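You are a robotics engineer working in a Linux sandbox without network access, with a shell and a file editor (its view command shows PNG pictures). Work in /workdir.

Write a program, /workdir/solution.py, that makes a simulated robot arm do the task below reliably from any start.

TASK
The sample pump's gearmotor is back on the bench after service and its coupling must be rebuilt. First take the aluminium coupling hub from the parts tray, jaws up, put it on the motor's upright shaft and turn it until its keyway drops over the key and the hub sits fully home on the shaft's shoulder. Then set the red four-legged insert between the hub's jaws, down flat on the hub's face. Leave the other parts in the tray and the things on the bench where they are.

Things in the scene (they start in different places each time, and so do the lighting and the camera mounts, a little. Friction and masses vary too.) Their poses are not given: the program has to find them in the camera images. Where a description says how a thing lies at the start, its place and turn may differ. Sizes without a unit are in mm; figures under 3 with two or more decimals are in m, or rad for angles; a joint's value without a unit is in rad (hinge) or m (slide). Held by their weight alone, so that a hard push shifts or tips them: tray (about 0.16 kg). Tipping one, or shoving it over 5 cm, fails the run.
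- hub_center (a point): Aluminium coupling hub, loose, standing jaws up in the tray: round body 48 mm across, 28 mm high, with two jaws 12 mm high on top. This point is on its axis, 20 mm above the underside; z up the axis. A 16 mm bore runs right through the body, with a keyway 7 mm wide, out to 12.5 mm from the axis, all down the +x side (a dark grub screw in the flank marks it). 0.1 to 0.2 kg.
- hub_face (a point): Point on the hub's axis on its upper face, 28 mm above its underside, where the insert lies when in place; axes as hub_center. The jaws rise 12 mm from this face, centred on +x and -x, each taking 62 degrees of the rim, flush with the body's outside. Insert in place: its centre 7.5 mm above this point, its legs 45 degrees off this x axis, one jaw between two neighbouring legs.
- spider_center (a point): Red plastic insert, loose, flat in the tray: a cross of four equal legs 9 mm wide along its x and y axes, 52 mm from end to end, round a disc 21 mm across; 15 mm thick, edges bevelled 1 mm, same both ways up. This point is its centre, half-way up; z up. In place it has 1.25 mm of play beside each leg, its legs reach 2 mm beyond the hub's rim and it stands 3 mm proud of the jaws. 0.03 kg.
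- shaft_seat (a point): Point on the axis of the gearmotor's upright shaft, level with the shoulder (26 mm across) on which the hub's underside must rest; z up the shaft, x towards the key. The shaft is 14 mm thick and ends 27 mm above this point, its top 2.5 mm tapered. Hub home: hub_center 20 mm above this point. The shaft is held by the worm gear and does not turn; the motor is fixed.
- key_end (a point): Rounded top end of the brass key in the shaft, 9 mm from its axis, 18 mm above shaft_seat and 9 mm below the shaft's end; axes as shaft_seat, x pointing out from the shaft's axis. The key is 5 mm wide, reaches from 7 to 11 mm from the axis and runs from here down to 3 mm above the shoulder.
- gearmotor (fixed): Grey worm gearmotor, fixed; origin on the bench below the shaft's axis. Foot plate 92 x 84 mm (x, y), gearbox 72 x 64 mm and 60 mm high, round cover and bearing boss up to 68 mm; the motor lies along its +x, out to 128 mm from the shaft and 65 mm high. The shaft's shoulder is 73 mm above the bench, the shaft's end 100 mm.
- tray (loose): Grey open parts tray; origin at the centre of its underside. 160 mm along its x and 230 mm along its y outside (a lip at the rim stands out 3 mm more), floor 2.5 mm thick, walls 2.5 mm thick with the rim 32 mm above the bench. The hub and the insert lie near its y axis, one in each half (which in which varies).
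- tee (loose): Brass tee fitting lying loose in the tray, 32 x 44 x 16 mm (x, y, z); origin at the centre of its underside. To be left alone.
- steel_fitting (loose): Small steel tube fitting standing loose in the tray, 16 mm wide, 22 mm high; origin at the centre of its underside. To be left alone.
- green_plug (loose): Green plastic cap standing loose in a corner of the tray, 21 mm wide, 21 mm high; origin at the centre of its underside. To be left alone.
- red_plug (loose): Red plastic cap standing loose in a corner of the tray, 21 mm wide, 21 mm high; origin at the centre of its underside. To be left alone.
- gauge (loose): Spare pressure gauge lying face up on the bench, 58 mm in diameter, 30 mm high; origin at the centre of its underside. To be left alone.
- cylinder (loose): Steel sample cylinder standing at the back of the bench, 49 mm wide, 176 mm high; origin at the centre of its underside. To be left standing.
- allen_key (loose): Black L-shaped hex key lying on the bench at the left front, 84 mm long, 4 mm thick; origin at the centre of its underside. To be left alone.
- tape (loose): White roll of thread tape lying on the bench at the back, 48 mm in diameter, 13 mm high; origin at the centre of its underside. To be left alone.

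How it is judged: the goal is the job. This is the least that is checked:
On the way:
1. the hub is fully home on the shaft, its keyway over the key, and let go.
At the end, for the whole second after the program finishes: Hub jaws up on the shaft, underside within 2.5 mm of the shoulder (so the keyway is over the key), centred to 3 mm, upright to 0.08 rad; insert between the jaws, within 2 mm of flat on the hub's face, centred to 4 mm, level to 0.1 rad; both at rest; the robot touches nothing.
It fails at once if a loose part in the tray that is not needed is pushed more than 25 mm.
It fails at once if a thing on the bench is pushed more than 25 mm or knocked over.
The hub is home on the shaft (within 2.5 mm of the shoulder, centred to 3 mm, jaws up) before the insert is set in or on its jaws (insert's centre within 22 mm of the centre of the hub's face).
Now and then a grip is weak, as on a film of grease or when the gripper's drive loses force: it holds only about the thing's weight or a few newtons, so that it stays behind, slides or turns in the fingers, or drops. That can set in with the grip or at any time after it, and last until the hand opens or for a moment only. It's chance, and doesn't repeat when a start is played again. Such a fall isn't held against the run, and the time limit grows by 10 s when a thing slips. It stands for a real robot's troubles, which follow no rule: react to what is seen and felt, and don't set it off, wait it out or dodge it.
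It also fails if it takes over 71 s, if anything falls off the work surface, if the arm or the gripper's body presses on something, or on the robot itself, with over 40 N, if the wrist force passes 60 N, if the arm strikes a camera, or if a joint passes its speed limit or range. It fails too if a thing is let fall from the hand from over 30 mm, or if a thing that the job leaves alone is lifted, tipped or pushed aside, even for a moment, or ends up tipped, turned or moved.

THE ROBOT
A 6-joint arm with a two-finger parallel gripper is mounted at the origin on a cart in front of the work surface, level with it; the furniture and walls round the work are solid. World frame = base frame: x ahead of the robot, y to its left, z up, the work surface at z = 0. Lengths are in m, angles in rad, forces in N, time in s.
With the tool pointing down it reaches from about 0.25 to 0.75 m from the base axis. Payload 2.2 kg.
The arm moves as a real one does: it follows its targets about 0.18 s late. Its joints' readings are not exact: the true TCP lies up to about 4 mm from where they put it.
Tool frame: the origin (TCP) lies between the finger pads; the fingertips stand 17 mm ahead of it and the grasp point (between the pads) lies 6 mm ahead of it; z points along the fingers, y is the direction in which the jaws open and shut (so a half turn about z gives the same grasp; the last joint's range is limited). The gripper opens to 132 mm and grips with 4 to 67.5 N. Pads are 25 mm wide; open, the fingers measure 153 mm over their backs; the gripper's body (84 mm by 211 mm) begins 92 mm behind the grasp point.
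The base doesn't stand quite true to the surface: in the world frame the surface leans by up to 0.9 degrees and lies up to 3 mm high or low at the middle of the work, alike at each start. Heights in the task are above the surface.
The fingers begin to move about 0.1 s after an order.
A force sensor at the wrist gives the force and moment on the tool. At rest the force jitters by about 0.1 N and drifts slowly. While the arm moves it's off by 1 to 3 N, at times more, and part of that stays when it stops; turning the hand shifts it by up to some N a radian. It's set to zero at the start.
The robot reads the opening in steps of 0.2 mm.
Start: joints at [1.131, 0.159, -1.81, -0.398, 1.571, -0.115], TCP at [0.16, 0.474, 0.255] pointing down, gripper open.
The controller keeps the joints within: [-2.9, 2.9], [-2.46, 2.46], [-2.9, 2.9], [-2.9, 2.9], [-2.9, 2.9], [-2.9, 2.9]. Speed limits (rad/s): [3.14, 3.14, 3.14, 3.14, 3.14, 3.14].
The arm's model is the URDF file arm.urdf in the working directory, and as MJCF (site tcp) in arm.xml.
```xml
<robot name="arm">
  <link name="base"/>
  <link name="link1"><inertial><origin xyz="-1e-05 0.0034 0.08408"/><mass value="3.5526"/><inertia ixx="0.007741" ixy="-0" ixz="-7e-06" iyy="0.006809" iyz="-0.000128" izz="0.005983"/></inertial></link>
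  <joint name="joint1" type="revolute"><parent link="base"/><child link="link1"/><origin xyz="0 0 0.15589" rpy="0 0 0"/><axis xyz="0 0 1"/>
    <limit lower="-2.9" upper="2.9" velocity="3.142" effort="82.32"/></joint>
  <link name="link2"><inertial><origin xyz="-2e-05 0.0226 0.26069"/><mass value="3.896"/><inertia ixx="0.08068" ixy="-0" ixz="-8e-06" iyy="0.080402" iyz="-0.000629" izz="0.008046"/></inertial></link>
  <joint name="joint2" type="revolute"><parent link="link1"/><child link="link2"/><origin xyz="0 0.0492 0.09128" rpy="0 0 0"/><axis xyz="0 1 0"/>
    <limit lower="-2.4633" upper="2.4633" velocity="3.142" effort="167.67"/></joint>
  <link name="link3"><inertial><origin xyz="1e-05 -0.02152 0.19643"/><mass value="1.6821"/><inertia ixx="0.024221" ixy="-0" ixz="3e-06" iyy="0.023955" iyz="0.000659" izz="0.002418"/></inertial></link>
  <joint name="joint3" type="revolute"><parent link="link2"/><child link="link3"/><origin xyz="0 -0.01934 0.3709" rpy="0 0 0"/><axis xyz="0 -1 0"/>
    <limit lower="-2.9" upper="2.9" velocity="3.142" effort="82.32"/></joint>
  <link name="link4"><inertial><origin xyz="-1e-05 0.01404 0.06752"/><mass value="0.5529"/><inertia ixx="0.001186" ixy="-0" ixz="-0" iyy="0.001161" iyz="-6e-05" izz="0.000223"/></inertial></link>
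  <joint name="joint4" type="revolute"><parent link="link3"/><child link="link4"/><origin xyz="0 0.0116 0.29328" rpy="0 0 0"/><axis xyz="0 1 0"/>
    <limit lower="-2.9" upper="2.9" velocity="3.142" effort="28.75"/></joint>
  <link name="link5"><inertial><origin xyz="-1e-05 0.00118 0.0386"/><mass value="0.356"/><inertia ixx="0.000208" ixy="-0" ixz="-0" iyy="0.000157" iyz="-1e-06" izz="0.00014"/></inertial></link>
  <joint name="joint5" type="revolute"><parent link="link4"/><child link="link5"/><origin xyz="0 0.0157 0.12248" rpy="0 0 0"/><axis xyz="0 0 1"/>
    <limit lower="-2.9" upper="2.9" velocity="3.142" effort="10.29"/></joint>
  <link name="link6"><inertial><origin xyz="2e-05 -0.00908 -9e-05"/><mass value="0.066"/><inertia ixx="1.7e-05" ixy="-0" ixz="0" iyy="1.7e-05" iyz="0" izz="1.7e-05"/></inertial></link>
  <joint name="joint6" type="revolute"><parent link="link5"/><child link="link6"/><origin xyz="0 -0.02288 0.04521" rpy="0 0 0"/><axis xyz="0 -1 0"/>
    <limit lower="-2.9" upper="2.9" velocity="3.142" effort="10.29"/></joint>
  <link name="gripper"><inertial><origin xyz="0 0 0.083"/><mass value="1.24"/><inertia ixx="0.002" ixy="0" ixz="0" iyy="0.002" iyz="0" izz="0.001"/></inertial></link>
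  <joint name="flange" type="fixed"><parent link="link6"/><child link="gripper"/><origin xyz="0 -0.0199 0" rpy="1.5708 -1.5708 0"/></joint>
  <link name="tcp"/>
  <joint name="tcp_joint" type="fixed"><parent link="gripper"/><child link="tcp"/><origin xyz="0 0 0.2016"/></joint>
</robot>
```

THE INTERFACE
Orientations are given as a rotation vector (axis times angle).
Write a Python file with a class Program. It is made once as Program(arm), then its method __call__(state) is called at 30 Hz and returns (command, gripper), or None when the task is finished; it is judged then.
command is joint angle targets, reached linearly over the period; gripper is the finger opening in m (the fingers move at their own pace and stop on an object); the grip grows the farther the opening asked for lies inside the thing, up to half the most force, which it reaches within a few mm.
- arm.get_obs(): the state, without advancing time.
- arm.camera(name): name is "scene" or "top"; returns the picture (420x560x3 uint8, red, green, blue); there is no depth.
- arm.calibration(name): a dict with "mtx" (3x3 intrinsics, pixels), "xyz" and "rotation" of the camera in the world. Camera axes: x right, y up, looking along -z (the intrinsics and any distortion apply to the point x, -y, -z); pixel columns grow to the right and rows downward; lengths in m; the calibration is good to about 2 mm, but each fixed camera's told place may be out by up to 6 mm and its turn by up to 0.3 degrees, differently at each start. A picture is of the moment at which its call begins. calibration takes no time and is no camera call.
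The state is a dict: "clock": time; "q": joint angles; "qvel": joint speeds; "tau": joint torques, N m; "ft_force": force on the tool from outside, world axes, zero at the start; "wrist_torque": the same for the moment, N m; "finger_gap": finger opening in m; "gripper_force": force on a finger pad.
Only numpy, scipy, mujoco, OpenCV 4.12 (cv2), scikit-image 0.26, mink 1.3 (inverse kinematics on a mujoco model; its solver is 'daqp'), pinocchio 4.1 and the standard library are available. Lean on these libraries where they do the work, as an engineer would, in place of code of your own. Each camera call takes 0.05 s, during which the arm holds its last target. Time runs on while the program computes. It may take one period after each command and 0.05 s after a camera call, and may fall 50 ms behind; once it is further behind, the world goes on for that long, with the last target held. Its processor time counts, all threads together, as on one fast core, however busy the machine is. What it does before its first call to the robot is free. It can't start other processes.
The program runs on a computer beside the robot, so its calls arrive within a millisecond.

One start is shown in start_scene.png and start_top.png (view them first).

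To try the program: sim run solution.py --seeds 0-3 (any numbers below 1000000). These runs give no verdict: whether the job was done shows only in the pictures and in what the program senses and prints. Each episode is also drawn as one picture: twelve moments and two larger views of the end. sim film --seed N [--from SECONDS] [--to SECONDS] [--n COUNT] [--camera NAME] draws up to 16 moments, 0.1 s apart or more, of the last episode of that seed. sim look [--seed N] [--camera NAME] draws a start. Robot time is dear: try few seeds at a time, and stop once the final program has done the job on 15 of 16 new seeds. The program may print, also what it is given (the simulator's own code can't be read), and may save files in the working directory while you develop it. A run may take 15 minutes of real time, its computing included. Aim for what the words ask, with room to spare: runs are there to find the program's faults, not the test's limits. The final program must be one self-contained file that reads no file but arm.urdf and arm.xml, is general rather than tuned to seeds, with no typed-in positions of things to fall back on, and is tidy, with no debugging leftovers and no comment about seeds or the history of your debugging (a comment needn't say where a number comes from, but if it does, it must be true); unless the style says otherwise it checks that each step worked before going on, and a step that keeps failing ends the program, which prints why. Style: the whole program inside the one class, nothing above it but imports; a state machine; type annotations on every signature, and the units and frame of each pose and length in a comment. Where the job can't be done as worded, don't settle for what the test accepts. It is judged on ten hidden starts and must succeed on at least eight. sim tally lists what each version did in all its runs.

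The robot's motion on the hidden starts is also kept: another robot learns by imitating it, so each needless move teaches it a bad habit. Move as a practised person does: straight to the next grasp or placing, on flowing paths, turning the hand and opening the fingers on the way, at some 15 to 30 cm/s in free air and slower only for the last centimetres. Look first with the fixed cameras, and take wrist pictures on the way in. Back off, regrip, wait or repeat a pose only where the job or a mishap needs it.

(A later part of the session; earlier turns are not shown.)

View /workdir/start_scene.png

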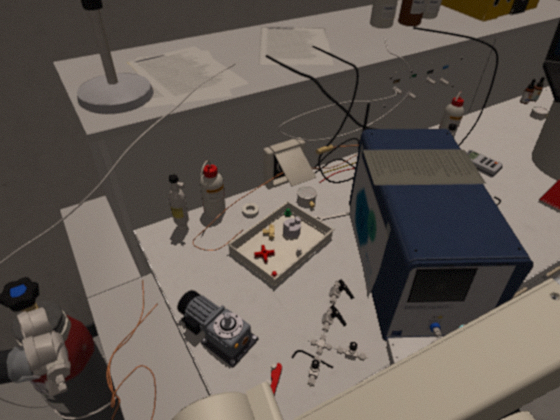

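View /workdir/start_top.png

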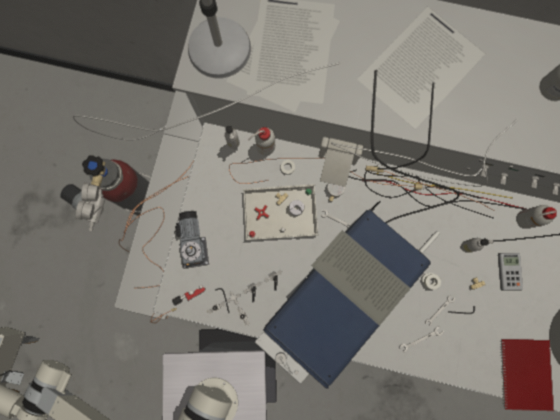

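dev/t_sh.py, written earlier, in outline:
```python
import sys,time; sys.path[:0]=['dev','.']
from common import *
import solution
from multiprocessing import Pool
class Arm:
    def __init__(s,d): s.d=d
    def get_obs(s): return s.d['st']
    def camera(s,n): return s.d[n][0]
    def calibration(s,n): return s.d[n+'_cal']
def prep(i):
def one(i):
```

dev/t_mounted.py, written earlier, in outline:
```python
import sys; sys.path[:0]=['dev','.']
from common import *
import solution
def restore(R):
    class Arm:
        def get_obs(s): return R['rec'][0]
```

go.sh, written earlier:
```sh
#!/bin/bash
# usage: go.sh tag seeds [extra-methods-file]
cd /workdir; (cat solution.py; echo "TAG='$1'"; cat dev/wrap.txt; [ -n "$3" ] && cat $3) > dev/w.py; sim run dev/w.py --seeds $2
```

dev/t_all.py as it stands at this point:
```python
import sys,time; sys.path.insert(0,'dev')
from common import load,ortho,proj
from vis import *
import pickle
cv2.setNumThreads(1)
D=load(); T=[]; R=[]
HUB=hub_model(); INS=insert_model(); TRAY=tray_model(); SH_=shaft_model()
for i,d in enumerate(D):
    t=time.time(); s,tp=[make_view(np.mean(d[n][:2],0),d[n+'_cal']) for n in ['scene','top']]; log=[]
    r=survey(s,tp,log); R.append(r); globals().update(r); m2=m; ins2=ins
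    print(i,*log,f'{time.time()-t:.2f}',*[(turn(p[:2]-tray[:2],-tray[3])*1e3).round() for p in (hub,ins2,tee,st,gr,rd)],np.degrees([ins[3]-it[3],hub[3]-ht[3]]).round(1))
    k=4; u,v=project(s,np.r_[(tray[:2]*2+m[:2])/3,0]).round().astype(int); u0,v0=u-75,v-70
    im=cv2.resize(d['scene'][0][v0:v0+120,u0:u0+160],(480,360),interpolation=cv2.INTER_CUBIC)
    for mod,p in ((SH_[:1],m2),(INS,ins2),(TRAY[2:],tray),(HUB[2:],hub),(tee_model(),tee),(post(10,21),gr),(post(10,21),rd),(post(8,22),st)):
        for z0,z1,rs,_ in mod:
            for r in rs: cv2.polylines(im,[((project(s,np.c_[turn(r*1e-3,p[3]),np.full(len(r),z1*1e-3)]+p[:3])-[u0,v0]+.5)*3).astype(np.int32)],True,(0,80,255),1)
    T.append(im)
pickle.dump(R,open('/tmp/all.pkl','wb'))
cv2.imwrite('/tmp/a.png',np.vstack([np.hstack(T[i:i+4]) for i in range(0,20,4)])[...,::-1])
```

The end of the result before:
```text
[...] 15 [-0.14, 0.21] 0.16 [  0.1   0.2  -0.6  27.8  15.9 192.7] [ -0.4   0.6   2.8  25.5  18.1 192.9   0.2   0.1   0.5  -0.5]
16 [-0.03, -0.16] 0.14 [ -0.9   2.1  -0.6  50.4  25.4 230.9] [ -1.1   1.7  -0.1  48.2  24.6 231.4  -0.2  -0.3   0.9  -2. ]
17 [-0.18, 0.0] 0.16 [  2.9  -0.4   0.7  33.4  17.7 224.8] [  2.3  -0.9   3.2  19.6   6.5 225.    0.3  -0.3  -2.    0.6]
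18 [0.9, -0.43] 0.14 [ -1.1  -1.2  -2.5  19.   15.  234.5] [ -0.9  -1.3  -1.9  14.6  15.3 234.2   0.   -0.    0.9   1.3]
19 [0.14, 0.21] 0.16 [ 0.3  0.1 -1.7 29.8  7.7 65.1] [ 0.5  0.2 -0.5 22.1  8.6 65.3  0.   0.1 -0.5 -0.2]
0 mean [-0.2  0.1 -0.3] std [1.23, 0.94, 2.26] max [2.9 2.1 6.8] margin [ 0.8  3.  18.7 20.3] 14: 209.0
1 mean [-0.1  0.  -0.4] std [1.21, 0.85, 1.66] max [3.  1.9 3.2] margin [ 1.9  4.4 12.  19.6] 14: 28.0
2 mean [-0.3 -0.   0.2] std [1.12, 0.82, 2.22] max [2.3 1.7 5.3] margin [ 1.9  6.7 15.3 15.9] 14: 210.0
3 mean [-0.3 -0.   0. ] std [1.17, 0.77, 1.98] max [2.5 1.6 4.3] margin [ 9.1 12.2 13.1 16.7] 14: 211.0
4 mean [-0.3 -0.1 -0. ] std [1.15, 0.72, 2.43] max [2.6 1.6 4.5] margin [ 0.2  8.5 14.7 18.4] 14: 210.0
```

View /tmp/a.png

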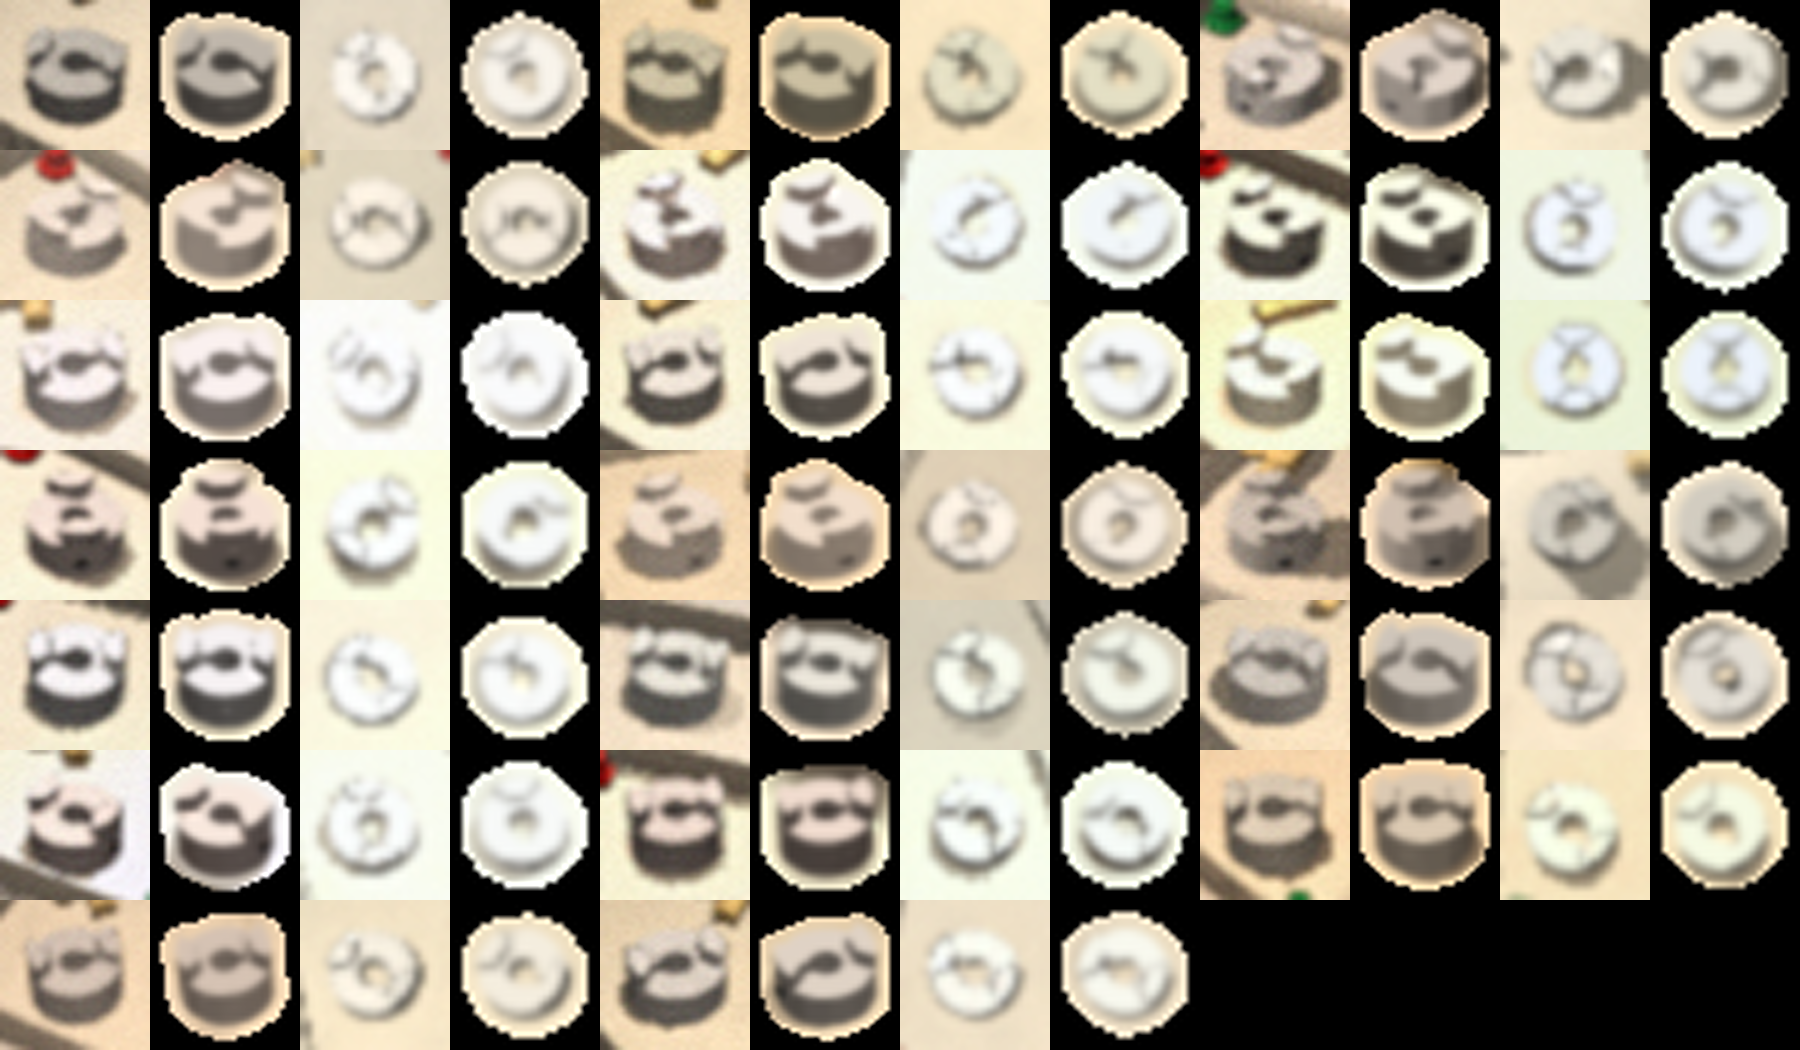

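```bash
cd /workdir; cat > dev/t_flip.py <<'E'
import sys; sys.path[:0]=['dev','.']
from t_sh import *
T=[]
for i in (14,3,13):
    P,rough=prep(i); V=[P._view(0),P._view(1)]; H=P.shapes['hub']; rough=P._fit(V[0],H,rough).pose; row=[]
    for v in V:
        M=[P._fit(v,H,rough+[0,0,0,a],around=rough) for a in (0,np.pi)]; u,w,a,b=M[0].box; im=v.image[w:w+b,u:u+a]; g=255/im.max(); ims=[im]
        for m in M: pr=im*0; pr[m.mask]=m.drawn; ims.append(pr)
        row+=[cv2.resize(np.clip(x*g,0,255).astype(np.uint8),(310,310),interpolation=cv2.INTER_NEAREST) for x in ims]; print(i,[np.degrees(m.pose[3]).round() for m in M])
    T.append(np.hstack(row))
cv2.imwrite('/tmp/a.png',np.vstack(T)[...,::-1])
E
python dev/t_flip.py
cat > dev/t_sight.py <<'E'
import sys; sys.path[:0]=['dev','.']
from t_mounted import *
T=[]
for f in sorted(glob.glob(sys.argv[1])):
    R=pickle.load(open(f,'rb')); P=restore(R); v0=P._view(0); row=[]; print(f)
    for n,o,im,corr in [s for s in R['shots'][2:] if s[0]=='scene'][:4]:
        sc=P._view(0,im.astype(np.float32),corr[0]); fr=P._hand_frame(o['q']); v=P.View(sc.image,sc.matrix@fr,(sc.eye-fr[:3,3])@fr[:3,:3])
        sh=P._fingers(1000*o['finger_gap'],np.copysign(1,v.eye[1])); m=P._fit(v,sh,np.zeros(4),axes=(0,1),patch=14,outline=[s._replace(top=36) for s in sh],hidden_by=P.shapes['gripper'],backdrop=P.pictures[0])
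        if m is None: print('   none'); row.append(np.zeros((200,400,3),np.uint8)); continue
        print('  ',fr[:3,3],'n',len(m.seen),'misfit %.2f'%m.misfit,'step',m.pose[:2]*1e3,'resid px',P._project(v0,fr[:3,3])-P._project(v,m.pose[:3]),'|qv|',abs(o['qvel'][:4]).max().round(2))
        u,w,a,b=m.box; im=v.image[w:w+b,u:u+a]; pr=im*0; pr[m.mask]=m.drawn; g=255/im.max()
        row.append(np.hstack([cv2.resize(np.clip(x*g,0,255).astype(np.uint8),(200,200),interpolation=cv2.INTER_CUBIC) for x in(im,pr)]))
    T.append(np.hstack(row))
cv2.imwrite('/tmp/b.png',np.vstack(T)[...,::-1])
E
python dev/t_sight.py 'data/run_[cd]*'
```

View /tmp/a.png

View /tmp/b.png

```text
14 [np.float64(28.0), np.float64(209.0)]
14 [np.float64(31.0), np.float64(211.0)]
3 [np.float64(90.0), np.float64(270.0)]
3 [np.float64(96.0), np.float64(273.0)]
13 [np.float64(26.0), np.float64(206.0)]
13 [np.float64(25.0), np.float64(206.0)]
data/run_c_0.07380.pkl
   none
   [ 0.47 -0.01  0.17] n 166 misfit 0.27 step [3.62 1.66] resid px [-0.02 -0.13] |qv| 0.45
   [ 0.55 -0.14  0.14] n 335 misfit 0.31 step [ 2.27 -0.08] resid px [0.   0.17] |qv| 0.6
   [ 0.57 -0.17  0.08] n 264 misfit 0.28 step [0.15 0.23] resid px [ 0.05 -0.02] |qv| 0.42
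data/run_c_0.08351.pkl
   [0.36 0.07 0.18] n 379 misfit 0.19 step [0.06 3.93] resid px [ 0.05 -0.02] |qv| 0.68
   [ 0.42 -0.04  0.17] n 561 misfit 0.18 step [ 0.84 -1.01] resid px [-0.2  -0.39] |qv| 0.56
   [ 0.49 -0.18  0.14] n 582 misfit 0.15 step [ 2.94 -1.01] resid px [0.03 0.08] |qv| 0.59
   [ 0.51 -0.22  0.08] n 511 misfit 0.19 step [ 2.85 -0.95] resid px [0.14 0.36] |qv| 0.41
data/run_c_0.08697.pkl
   [0.39 0.03 0.18] n 406 misfit 0.48 step [-3.43 -0.28] resid px [-0.07 -0.01] |qv| 0.6
   [ 0.44 -0.07  0.17] n 573 misfit 0.75 step [-0.7  -0.58] resid px [0.12 0.16] |qv| 0.62
   [ 0.51 -0.21  0.14] n 583 misfit 0.55 step [-1.08 -0.33] resid px [0.07 0.01] |qv| 0.61
   [ 0.53 -0.25  0.08] n 508 misfit 0.68 step [-0.22  0.47] resid px [ 0.09 -0.12] |qv| 0.4
data/run_c_0.10315.pkl
   [0.36 0.16 0.19] n 249 misfit 0.18 step [1.68 0.86] resid px [-0.04 -0.04] |qv| 0.68
   [0.42 0.06 0.17] n 348 misfit 0.29 step [0.26 0.02] resid px [-0.13 -0.11] |qv| 0.56
   [ 0.5  -0.06  0.14] n 373 misfit 0.20 step [0.83 1.08] resid px [0.09 0.09] |qv| 0.59
   [ 0.52 -0.1   0.08] n 332 misfit 0.16 step [0.42 0.63] resid px [0.12 0.1 ] |qv| 0.53
data/run_d_0.06837.pkl
   [0.41 0.13 0.18] n 337 misfit 0.13 step [-1.95  0.36] resid px [-0.05 -0.14] |qv| 0.58
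   [0.48 0.02 0.17] n 422 misfit 0.24 step [0.44 0.12] resid px [ 0.   -0.32] |qv| 0.46
   [ 0.57 -0.1   0.14] n 398 misfit 0.13 step [2.39 0.49] resid px [0.05 0.05] |qv| 0.58
   [ 0.59 -0.13  0.08] n 359 misfit 0.16 step [5.91 0.65] resid px [-0.01  1.36] |qv| 0.43
data/run_d_0.09143.pkl
   [0.43 0.   0.18] n 283 misfit 0.31 step [0.83 0.22] resid px [-0.01 -0.25] |qv| 0.51
   [ 0.48 -0.1   0.16] n 433 misfit 0.25 step [-0.69 -0.98] resid px [-0.01  0.04] |qv| 0.52
   [ 0.56 -0.23  0.14] n 488 misfit 0.43 step [-1.15 -1.54] resid px [0.02 0.29] |qv| 0.6
   [ 0.58 -0.27  0.08] n 412 misfit 0.60 step [-0.84 -1.42] resid px [0.1  0.46] |qv| 0.41
data/run_d_0.09256.pkl
   [0.37 0.16 0.18] n 303 misfit 0.36 step [ 0.78 -1.18] resid px [-1.03  0.57] |qv| 0.65
   [0.44 0.06 0.17] n 393 misfit 0.27 step [-3.84  3.71] resid px [ 0.41 -0.96] |qv| 0.53
   [ 0.52 -0.07  0.14] n 381 misfit 0.13 step [-1.39  2.07] resid px [ 0.13 -0.1 ] |qv| 0.59
   [ 0.54 -0.1   0.08] n 340 misfit 0.24 step [0.13 0.69] resid px [0.12 0.06] |qv| 0.52
data/run_d_0.10335.pkl
   [0.37 0.13 0.18] n 128 misfit 1.56 step [0.05 1.26] resid px [-0.43 -0.38] |qv| 0.66
   [0.43 0.03 0.17] n 287 misfit 0.29 step [0.58 1.37] resid px [-0.01 -0.24] |qv| 0.54
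   [ 0.51 -0.1   0.14] n 360 misfit 0.16 step [ 1.33 -0.59] resid px [0.04 0.08] |qv| 0.59
   [ 0.53 -0.14  0.08] n 313 misfit 0.49 step [ 0.95 -0.64] resid px [-0.02  0.2 ] |qv| 0.5
```

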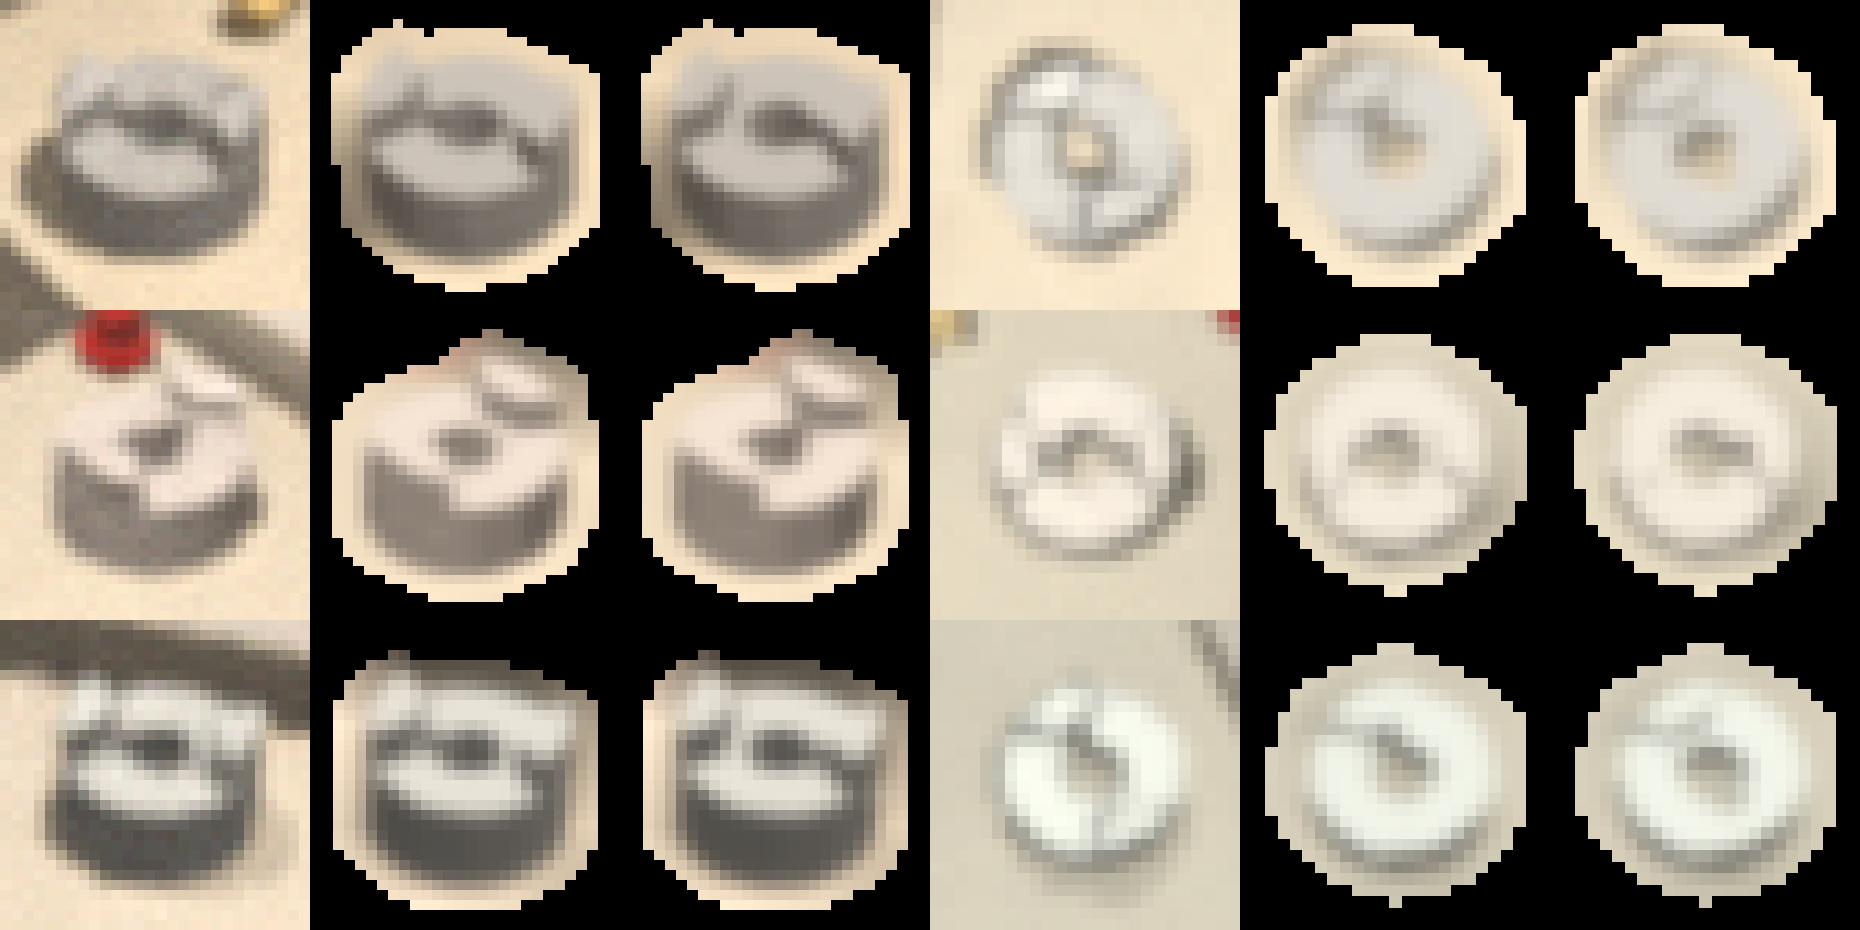

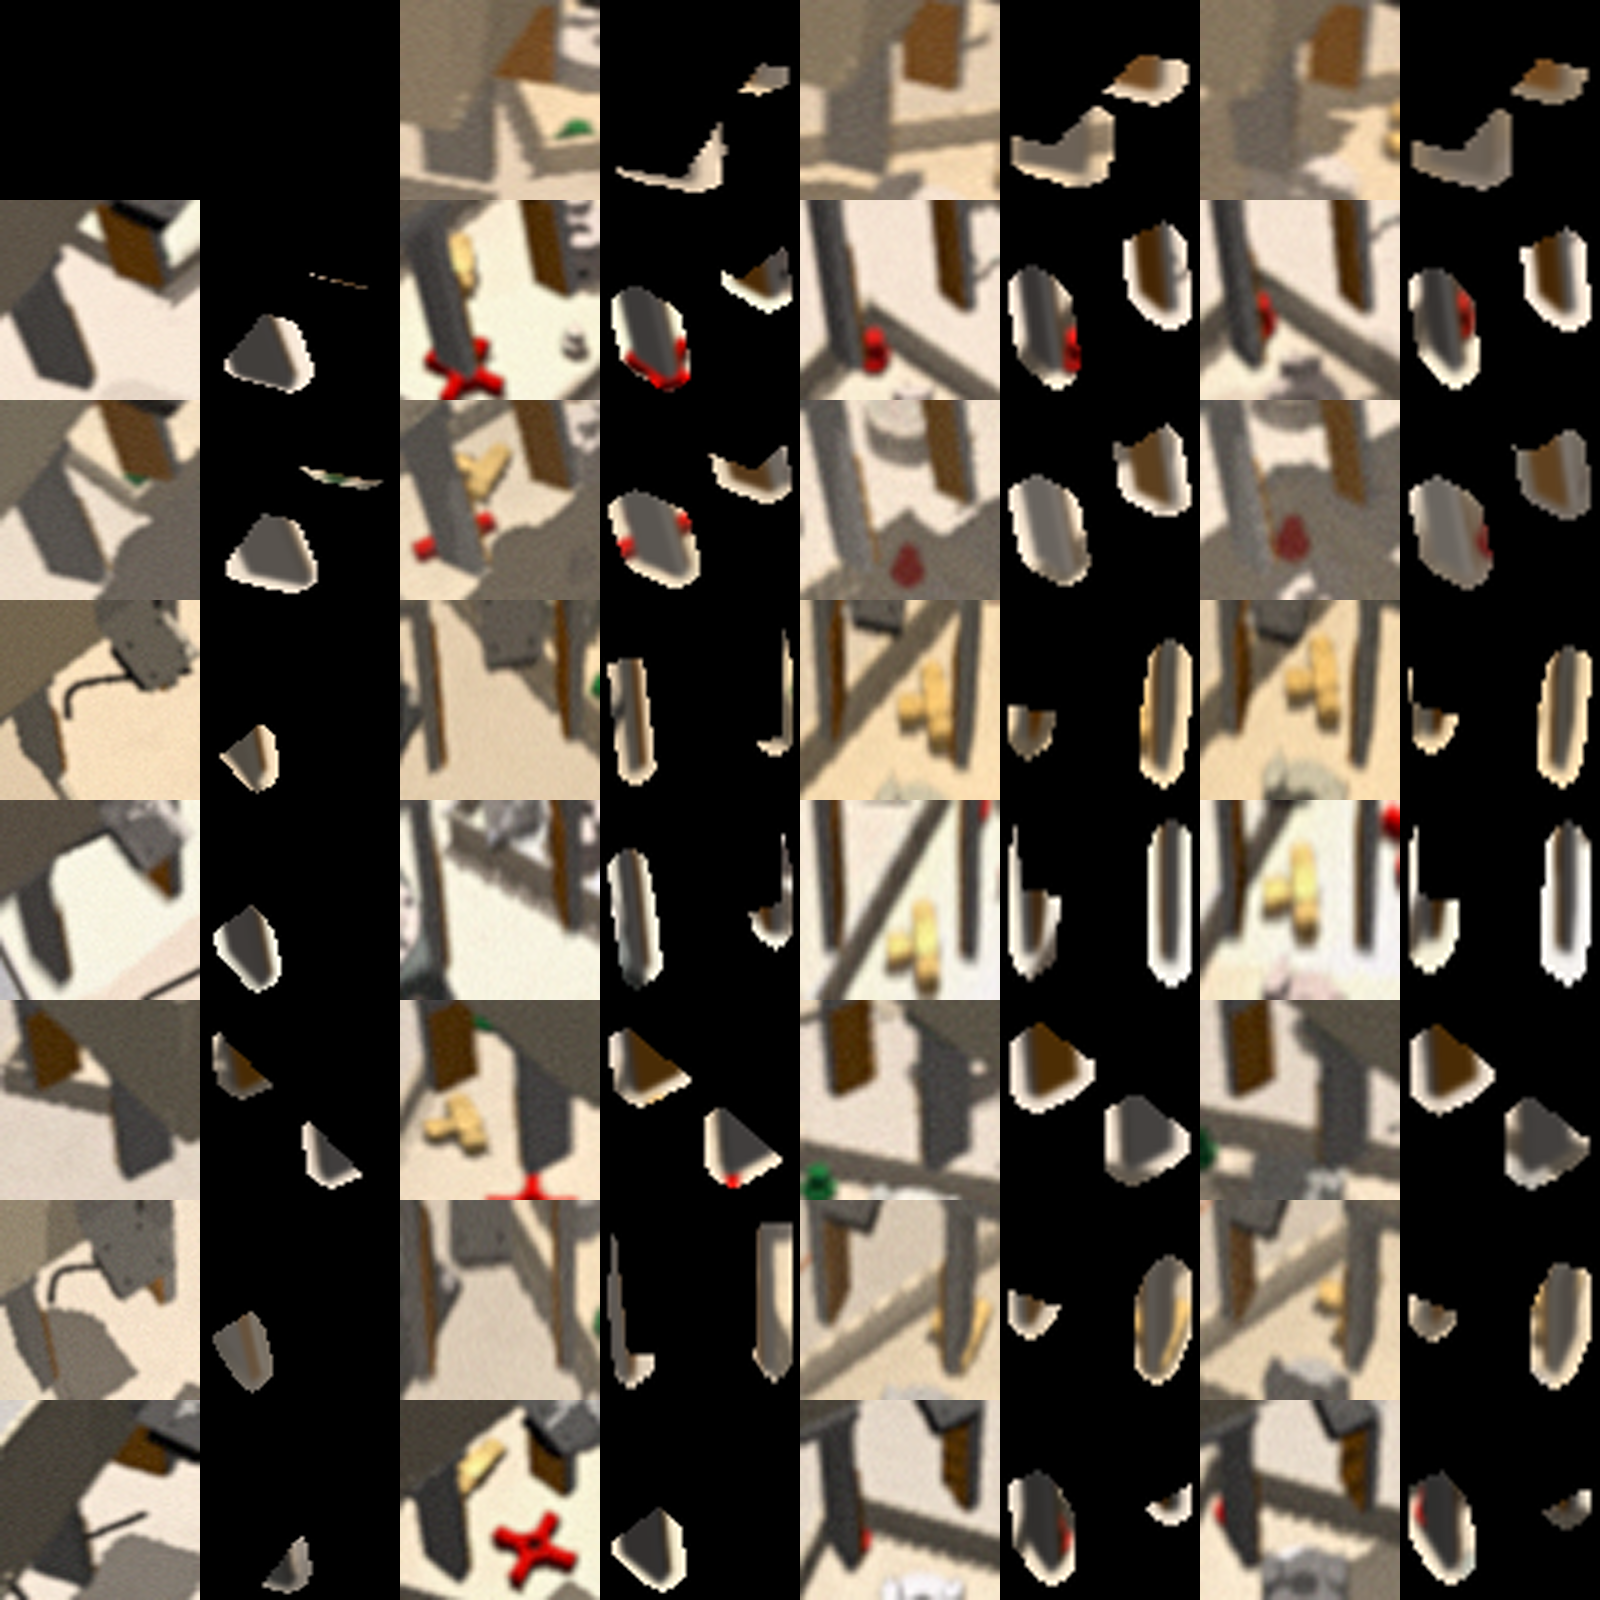

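```bash
cd /workdir && wc -l solution.py && sed -n 1,420p solution.py
```

```bash
cd /workdir && sed -n 420,800p solution.py
```

```bash
cd /workdir && sed -n 800,1200p solution.py; ls dev data | head -120; cat dev/go.sh dev/wrap.txt dev/ed.py
```

```text
1183 solution.py
from __future__ import annotations

import enum
import itertools
from collections import Counter, deque
from collections.abc import Callable, Generator, Sequence
from typing import Any, NamedTuple

import cv2
import mink
import mujoco
import numpy as np
from scipy.optimize import least_squares
from scipy.spatial.transform import Rotation


class Program:
    """Rebuilds the gearmotor's coupling: the hub onto the keyed shaft, then the insert into its jaws.

    The parts are found by fitting drawn models of them to both fixed cameras' pictures. On the way
    to the tray the scene camera also sights the fingers, which ties the cameras to the arm. The
    last millimetres of each fit are made by feel.

    Frames and units. Unless a comment says otherwise, lengths are in m, angles in rad, forces in N,
    moments in N m and times in s, all in the bench frame: the world frame tilted so that the work
    surface is z = 0. A pose is (x, y, z, yaw) in that frame. A part's pose is that of the centre of
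    its underside. The hand's frame has its origin between the fingertips, x along the tool's x and
    z towards the wrist. Its pose leaves out its lean: a tilt about y, towards +x, which keeps the
    pads upright and the wrist away from the gas analyser. Shapes (lists of Slab) are in mm in their own frame.
    """

    class State(enum.Enum):
        SURVEY = enum.auto()
        TAKE_HUB = enum.auto()
        MOUNT_HUB = enum.auto()
        TAKE_INSERT = enum.auto()
        SET_INSERT = enum.auto()
        INSPECT = enum.auto()
        LOOK_AGAIN = enum.auto()
        DONE = enum.auto()

    class Turned(enum.Enum):
        """What came of turning a part under light pressure."""
        DROPPED = enum.auto()  # it sank into place
        HELD = enum.auto()  # it would not turn, so it is engaged already
        FREE = enum.auto()  # it turned all the way and stayed up

    class Failure(Exception):
        """The job can't go on."""

    class Mishap(Exception):
        """A step went wrong in a way that a fresh look may mend."""

    class Part(NamedTuple):
        name: str
        width: float  # m, across the grip
        grip_height: float  # m, of the fingertips above its underside
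        symmetry: float  # rad, the least turn about its axis that leaves it the same

    class Slab(NamedTuple):
        bottom: float  # mm, shape's frame
        top: float  # mm, shape's frame
        rings: list[np.ndarray]  # outlines, mm, shape's frame; anticlockwise, holes clockwise
        material: int = 0  # slabs of one material share their colours

    class View(NamedTuple):
        image: np.ndarray  # RGB, float
        matrix: np.ndarray  # 3 x 4, bench frame (m) to pixels
        eye: np.ndarray  # camera's centre, m, bench frame

    class Match(NamedTuple):
        pose: np.ndarray  # m and rad, bench frame
        misfit: float  # robust, mean over the pixels compared
        box: tuple[int, int, int, int]  # left, top, width, height, pixels
        mask: np.ndarray  # the pixels of the box that were compared
        seen: np.ndarray  # their colours in the picture
        drawn: np.ndarray  # their colours in the model

    class Sighting(NamedTuple):
        camera: int
        pixel: np.ndarray
        sigma: float  # pixels
        point: np.ndarray  # m, bench frame; x and y count only where there is no landmark
        landmark: int = -1  # row of self.landmarks that holds the point's unknown x and y

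    SCENE, TOP = 0, 1
    CAMERAS = ("scene", "top")
    PERIOD = 1 / 30  # s

    # The work surface as the arm's joint readings put it, measured by touch; world frame.
    BENCH_TILT = (0.0085, 0.0105, 0.0)  # rotation vector, rad
    BENCH_ORIGIN = (0.0, 0.0, 0.0056)  # m

    # Heights above the bench, m.
    TRAY_FLOOR = 0.0025
    SHOULDER = 0.073
    KEY_END = 0.091
    SHAFT_END = 0.100
    HUB_FACE = SHOULDER + 0.028
    JAW_TOP = HUB_FACE + 0.012
    ANALYSER_TOP = 0.268

    HUB = Part("hub", 0.048, 0.008, 2 * np.pi)
    INSERT = Part("insert", 0.052, 0.003, np.pi / 2)

    # The hand, m, along the tool's z axis.
    TIP_AHEAD_OF_TCP = 0.017
    BODY_ABOVE_TIPS = 0.103
    SENSOR_ABOVE_TIPS = 0.2186
    WRIST_ABOVE_TIPS = 0.2614

    FINGER_PLAY = 0.006  # m, beside each open finger
    ENOUGH_ROOM = 0.012  # m, between the arm and what it has to miss
    LEANS = np.radians([0, 5, -5, 10, -10, 15, -15, 20, -20, 25, -25])  # in the order tried
    SQUEEZE = 0.012  # m, how far inside a part the opening is asked for
    SPEED = 0.28  # m/s
    APPROACH_SPEED = 0.06  # m/s
    PRESS_SPEED = 0.015  # m/s
    ACCELERATION = 0.6  # m/s^2
    TURN_RATE = 1.8  # rad/s
    WRIST_RANGE = 2.7  # rad, the last joint is kept within this
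    FIRM_GRIP = 31.0  # N on a pad; a sound grip reads 33.7
    TOUCH_FORCE = 3.5  # N
    PRESS_FORCE = 10.0  # N
    KNOCK_FORCE = 10.0  # N
    HOLDING_MOMENT = 0.35  # N m
    HUB_MISFIT = 0.85  # above this a fit of the hub on the shaft is not believed
    MAX_MISHAPS = 6  # in any one state

    def __init__(self, arm: Any) -> None:
        cv2.setNumThreads(1)
        self.arm = arm
        model = mujoco.MjModel.from_xml_path("arm.xml")
        self.commanded = mink.Configuration(model)
        self.measured = mink.Configuration(model)
        self.reach_task = mink.FrameTask("tcp", "site", position_cost=1.0, orientation_cost=0.5)
        self.bench = Rotation.from_rotvec(self.BENCH_TILT).as_matrix()  # bench axes in the world
        self.shapes = self._make_shapes()
        self.handlers = {
            self.State.SURVEY: self._survey,
            self.State.TAKE_HUB: self._take_hub,
            self.State.MOUNT_HUB: self._mount_hub,
            self.State.TAKE_INSERT: self._take_insert,
            self.State.SET_INSERT: self._set_insert,
            self.State.INSPECT: self._inspect,
            self.State.LOOK_AGAIN: self._look_again,
        }
        self.state = self.State.SURVEY
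        self.steps = self._run()
        self.mishaps = Counter()

        self.obs = arm.get_obs()
        self.commanded.update(self.obs["q"])
        self.hand = self._hand_pose(self.obs["q"])  # measured pose
        self.target = self.hand.copy()  # commanded pose of the hand
        self.lean = 0.0  # commanded, rad
        self.lookout = self.hand.copy()  # a pose of the hand that leaves both cameras' view free
        self.opening = self.obs["finger_gap"]  # commanded, m
        self.loads = deque(maxlen=12)  # latest wrist forces and moments, bench axes
        self.tare = np.zeros(6)  # the same, just before a press
        self.touching = False
        self.landing = np.zeros(4)  # the held part's pose as it last touched down
        self.holding: Program.Part | None = None
        self.held = np.zeros(4)  # the held part's pose in the hand's frame (z up)

        self.calibrations = [arm.calibration(name) for name in self.CAMERAS]
        self.corrections = np.zeros((2, 6))  # each camera's shift (m) and rotation vector (rad)
        self.pictures: list[np.ndarray] = []  # the latest with the arm at the lookout
        self.first_picture = np.zeros(0)  # the scene camera's, with the shaft bare
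        self.sightings: list[Program.Sighting] = []
        self.landmarks = np.zeros((0, 4))  # poses, refined together with the cameras
        self.rows: dict[str, int] = {}  # each part's current row of self.landmarks
        self.first_hub_row = 0
        self.obstacles: list[tuple[int, np.ndarray, float]] = []  # camera, outline (pixels), height
        self.tray = np.zeros(4)  # pose
        self.mounted = np.array([0, 0, self.SHOULDER, 0])  # the hub's pose once it is on the shaft
        self.hub_is_home = False

    def __call__(self, state: dict[str, Any]) -> tuple[np.ndarray, float] | None:
        self.obs = state
        self.hand = self._hand_pose(state["q"])
        self.loads.append(np.r_[state["ft_force"] @ self.bench, state["wrist_torque"] @ self.bench])
        try:
            next(self.steps)
        except StopIteration:
            return None
        return self._joints(self.target, self.lean), self.opening

    # ---------------------------------------------------------------- state machine

    def _run(self) -> Generator[None, None, None]:
        """Runs each state's handler, which yields once a period and returns the next state."""
        try:
            while self.state is not self.State.DONE:
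                try:
                    self.state = yield from self.handlers[self.state]()
                except self.Mishap as mishap:
                    self._note(str(mishap))
                    self.state = self.State.LOOK_AGAIN
            print(f"{self.obs['clock']:.1f} s: the hub is home and the insert lies in its jaws")
        except self.Failure as failure:
            print(f"{self.obs['clock']:.1f} s: stopped in {self.state.name}: {failure}")

    def _note(self, mishap: str) -> None:
        """Reports a mishap and gives up on a state that keeps having them."""
        print(f"{self.obs['clock']:.1f} s: {self.state.name}: {mishap}")
        self.mishaps[self.state] += 1
        if self.mishaps[self.state] >= self.MAX_MISHAPS:
            raise self.Failure("this step keeps failing")

    def _survey(self) -> Generator[None, None, State]:
        self._take_pictures()
        self.first_picture = self.pictures[self.SCENE]
        self._find_shaft()
        self._find_insert()
        self._find_tray_and_hub()
        self._find_tall_things()
        yield
        return self.State.TAKE_HUB

    def _take_hub(self) -> Generator[None, None, State]:
        turn = self._where("shaft")[3] - self._where("hub")[3]
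        yaw, lean = self._choose_grip(self.HUB, np.radians(np.arange(-180, 180, 10)), turn)
        yield from self._reach(self.HUB, yaw, lean, sightings=[0.36, 0.25, 0.14, 0.07])
        yield from self._grip(self.HUB)
        return self.State.MOUNT_HUB

    def _mount_hub(self) -> Generator[None, None, State]:
        shaft = self._where("shaft")
        yield from self._carry(np.r_[shaft[:2], self.SHAFT_END + 0.005, shaft[3]])
        while (height := (yield from self._press((self.SHAFT_END, self.KEY_END, self.SHOULDER)))) > self.KEY_END - 0.006:
            if not self._firm():
                self._note("the hub slides in the fingers")
                yield from self._regrip()
            elif height > self.SHAFT_END - 0.004:
                self._note("the bore missed the shaft")
                towards = self._contact_point()
                yield from self._hop(self._part_pose(self.hand) + np.r_[0.003 * towards / np.hypot(*towards), 0, 0])
            else:
                self._note("the keyway missed the key")
                side = np.copysign(0.55, self._load_on_part()[5])
                half_turn = np.copysign(np.pi + 0.55, self._wrist_angle(self.hand))
                if (yield from self._turn_pressed((side, -side, half_turn))) is self.Turned.HELD:
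                    break
        self.hub_is_home = self._firm() and abs(height - self.SHOULDER) < 0.0015
        self.mounted = np.r_[self.landing[:2], self.SHOULDER, self._part_pose(self.hand)[3]]
        yield from self._let_go()
        return self.State.TAKE_INSERT

    def _take_insert(self) -> Generator[None, None, State]:
        insert = self._where("insert")
        yaws = self._wrap(insert[3] + np.arange(4) * np.pi / 2)
        yaw, lean = self._choose_grip(self.INSERT, yaws, self.mounted[3] + np.pi / 4 - insert[3])
        yield from self._reach(self.INSERT, yaw, lean, sightings=[])
        if insert[2] < self.SHOULDER:
            self._check_hub()
        yield from self._grip(self.INSERT)
        self.held[3] = 0.0  # the pads square the insert's legs to the hand
        return self.State.SET_INSERT

    def _set_insert(self) -> Generator[None, None, State]:
        yield from self._carry(np.r_[self.mounted[:2], self.JAW_TOP + 0.005, self.mounted[3] + np.pi / 4])
        centre = self._part_pose(self.target)
        shifts = itertools.cycle(0.0025 * np.array([(1, 0), (-1, 0), (0, 1), (0, -1)]))
        while (yield from self._press((self.JAW_TOP, self.HUB_FACE))) > self.JAW_TOP - 0.004:
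            self._note("the insert rests on the jaws")
            if not self._firm():
                yield from self._regrip()
                continue
            outcome = yield from self._turn_pressed((0.25, -0.25))
            if outcome is self.Turned.HELD:
                break
            if outcome is self.Turned.FREE:
                yield from self._hop(np.r_[centre[:2] + next(shifts), self.JAW_TOP, centre[3]])
        yield from self._let_go()
        return self.State.INSPECT

    def _inspect(self) -> Generator[None, None, State]:
        clear = np.r_[self.target[:2], self.JAW_TOP + 0.1, self.target[3]]
        yield from self._travel(lambda: clear, clear[2], gently=False)
        yield from self._settle(0.01)
        view = self._view(self.SCENE, self.arm.camera("scene").astype(np.float32))
        pose, score = self._search(view, self.shapes["coupling"], self.mounted, 0.043, 0.015, [self.mounted[3]],
                                   [(1, 1), (0, 0)], feature="red", cell=0.0007, margin=10)
        if score < 0.65 or np.linalg.norm(pose[:2] - self.mounted[:2]) > 0.003:
            raise self.Mishap("the insert is not seen to lie in the jaws")
        return self.State.DONE

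    def _look_again(self) -> Generator[None, None, State]:
        """After a mishap: clears the cameras' view, finds the parts anew and picks up the job."""
        if self.holding:
            yield from self._hop(self._part_pose(self.hand) + [0, 0, 0.01, 0])
            return self.State.MOUNT_HUB if self.holding is self.HUB else self.State.SET_INSERT
        lost_at = self.hand.copy()
        self.target = self.hand.copy()
        yield from self._travel(lambda: self.lookout, self.JAW_TOP + 0.06, lean=0.0, gently=False)
        yield from self._settle(0.01)
        self._take_pictures()
        if not self.hub_is_home:
            self._find_hub_again(lost_at)
        self._find_insert_again(lost_at)
        if not self.hub_is_home:
            return self.State.TAKE_HUB
        offset = self._where("insert")[:3] - np.r_[self.mounted[:2], self.HUB_FACE]
        seated = np.hypot(*offset[:2]) < 0.0035 and offset[2] < 0.002
        return self.State.DONE if seated else self.State.TAKE_INSERT

    # ---------------------------------------------------------------- handling

    def _choose_grip(self, part: Part, yaws: np.ndarray, turn: float) -> tuple[float, float]:
        """Picks the hand's yaw, from `yaws`, and its lean: room all round, little turning, little lean.

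        `turn` is how far the part has to be turned between here and its place on the shaft.
        """
        shaft, obstacles = self._where("shaft"), self._obstacle_points(part)
        options = []
        for yaw in yaws:
            grip = self._grip_pose(part, yaw, 0.0)
            place = np.r_[shaft[:2], self.SHAFT_END, yaw + turn]
            place[3] = self._placing_yaw(grip, place, part.symmetry)
            now, taking, placing = (self._wrist_angle(hand) for hand in (self.target, grip, place))
            if abs(taking) > self.WRIST_RANGE:
                continue
            turning = abs(taking - now) + abs(placing - taking) + 10 * max(abs(placing) - 2.1, 0)
            for lean in self.LEANS:
                room = self._room(self._grip_pose(part, yaw, lean), lean, part.width, obstacles)
                stretch = np.linalg.norm(self._wrist_housing(place, lean)[0] - [0, 0, 0.247])  # from the shoulder
                awkward = 6 * abs(lean) + 3 * max(-lean, 0) + 50 * max(0.26 - stretch, stretch - 0.63, 0)
                cramped = 15 * (np.maximum(1 - room / self.ENOUGH_ROOM, 0) ** 2).sum()
                options.append((turning + awkward + cramped, yaw, lean))
                if not cramped and lean >= 0:
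                    break
        return min(options)[1:]

    def _grip_pose(self, part: Part, yaw: float, lean: float) -> np.ndarray:
        """The hand's pose round a part; higher with a lean, which dips one corner of the fingertips."""
        return np.r_[self._where(part.name)[:3], yaw] + [0, 0, part.grip_height + 0.013 * abs(np.sin(lean)), 0]

    def _room(self, hand: np.ndarray, lean: float, width: float, obstacles: np.ndarray) -> np.ndarray:
        """Distances (m) from the `obstacles` of the fingers, opened for `width` (m), the body and the wrist."""
        x, y = self._turned(obstacles[:, :2] - hand[:2], -hand[3]).T
        heights, slope = obstacles[:, 2] - hand[2], np.tan(lean)
        finger = width / 2 + self.FINGER_PLAY + 0.005
        room = []
        # Boxes in the hand's frame, m: middle in x and |y|, half sizes in x and y, bottom, top.
        for mid_x, mid_y, half_x, half_y, bottom, top in ((0, finger, 0.013, 0.0055, 0, self.BODY_ABOVE_TIPS),
                                                          (-0.01, 0, 0.052, 0.106, self.BODY_ABOVE_TIPS, 0.2)):
            reached = np.clip(heights, bottom, top)
            beside = np.abs(x - mid_x - slope * (bottom + reached) / 2) - half_x - abs(slope) * (reached - bottom) / 2
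            gaps = np.hypot(np.maximum(beside, 0), np.maximum(np.abs(np.abs(y) - mid_y) - half_y, 0))
            room.append(gaps[heights > bottom - 0.004 - half_x * abs(slope)].min(initial=1.0))
        centre, axis = self._wrist_housing(hand, lean)
        offsets = np.minimum(obstacles - centre, [np.inf, np.inf, 0])
        along = offsets @ axis
        across = np.linalg.norm(offsets - np.outer(along, axis), axis=1)
        gaps = np.hypot(np.maximum(np.abs(along) - 0.07, 0), np.maximum(across - 0.045, 0))
        return np.array([*room, gaps.min() - 0.006])

    def _wrist_housing(self, hand: np.ndarray, lean: float) -> tuple[np.ndarray, np.ndarray]:
        """Centre (m, bench frame) and axis of joint 4's housing, a drum 0.14 m long and 0.09 m thick."""
        up = self._up(hand[3], lean)
        wrist = hand[:3] + self.WRIST_ABOVE_TIPS * up
        heading = self._wrist_angle(np.r_[wrist, 0])
        left = np.array([-np.sin(heading), np.cos(heading), 0])
        ahead = np.cross(left, up)
        return wrist - 0.168 * ahead / np.linalg.norm(ahead) - 0.043 * left, left

    @staticmethod
    def _up(yaw: float, lean: float) -> np.ndarray:
        """The direction from the fingertips to the wrist, bench axes."""
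        return np.array([np.sin(lean) * np.cos(yaw), np.sin(lean) * np.sin(yaw), np.cos(lean)])

    def _placing_yaw(self, start: np.ndarray, goal: np.ndarray, symmetry: float) -> float:
        """The hand's yaw at `goal`, give or take `symmetry`, that turns the wrist least from `start`."""
        yaws = goal[3] + symmetry * np.arange(-8, 9)
        wrist = self._wrist_angle(goal) + goal[3] - yaws
        excess = np.maximum(np.abs(wrist) - self.WRIST_RANGE, 0)
        return float(yaws[np.argmin(np.abs(wrist - self._wrist_angle(start)) + 100 * excess)])

    def _reach(self, part: Part, yaw: float, lean: float, sightings: list[float]) -> Generator[None, None, None]:
        """Brings the open fingers down round a part, sighting them at the distances (m) listed from it."""
        def goal() -> np.ndarray:
            return self._grip_pose(part, yaw, lean)

        for _ in self._travel(goal, max(self.JAW_TOP + 0.03, goal()[2] + 0.06), lean=lean):
            if self.hand[2] > self.JAW_TOP + 0.005:
                self.opening = part.width + 2 * self.FINGER_PLAY
            if sightings and np.linalg.norm(self.hand[:3] - goal()[:3]) < sightings[0]:
                sightings.pop(0)
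                self._sight_fingers()
            yield
        self.target = goal()
        yield from self._settle(0.004)

    def _grip(self, part: Part) -> Generator[None, None, None]:
        """Closes on a part where it was seen, and notes how it sits in the hand."""
        yield from self._close(part)
        pose = self._where(part.name)
        along_pads = self._turned(pose[:2] - self.hand[:2], -self.hand[3])[0]
        self.held = np.r_[along_pads, 0, pose[2:] - self.hand[2:]]

    def _regrip(self) -> Generator[None, None, None]:
        """Takes a fresh grip on the held part, which rests on something."""
        part, self.holding = self.holding, None
        self.target = self.hand.copy()
        yield from self._open(part.width + 0.005)
        yield from self._close(part)

    def _close(self, part: Part) -> Generator[None, None, None]:
        """Closes the fingers, and again if the grip is weak; checks that the part is between them."""
        while True:
            deadline = self.obs["clock"] + 0.8
            while not self._firm() and self.obs["clock"] < deadline:
                self.opening = max(self.opening - 0.08 * self.PERIOD, part.width - self.SQUEEZE)
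                yield
            self.opening = part.width - self.SQUEEZE
            if abs(self.obs["finger_gap"] - part.width) > 0.003:
                yield from self._open(part.width + 2 * self.FINGER_PLAY)
                raise self.Mishap(f"the fingers did not close on the {part.name}")
            if self._firm():
```

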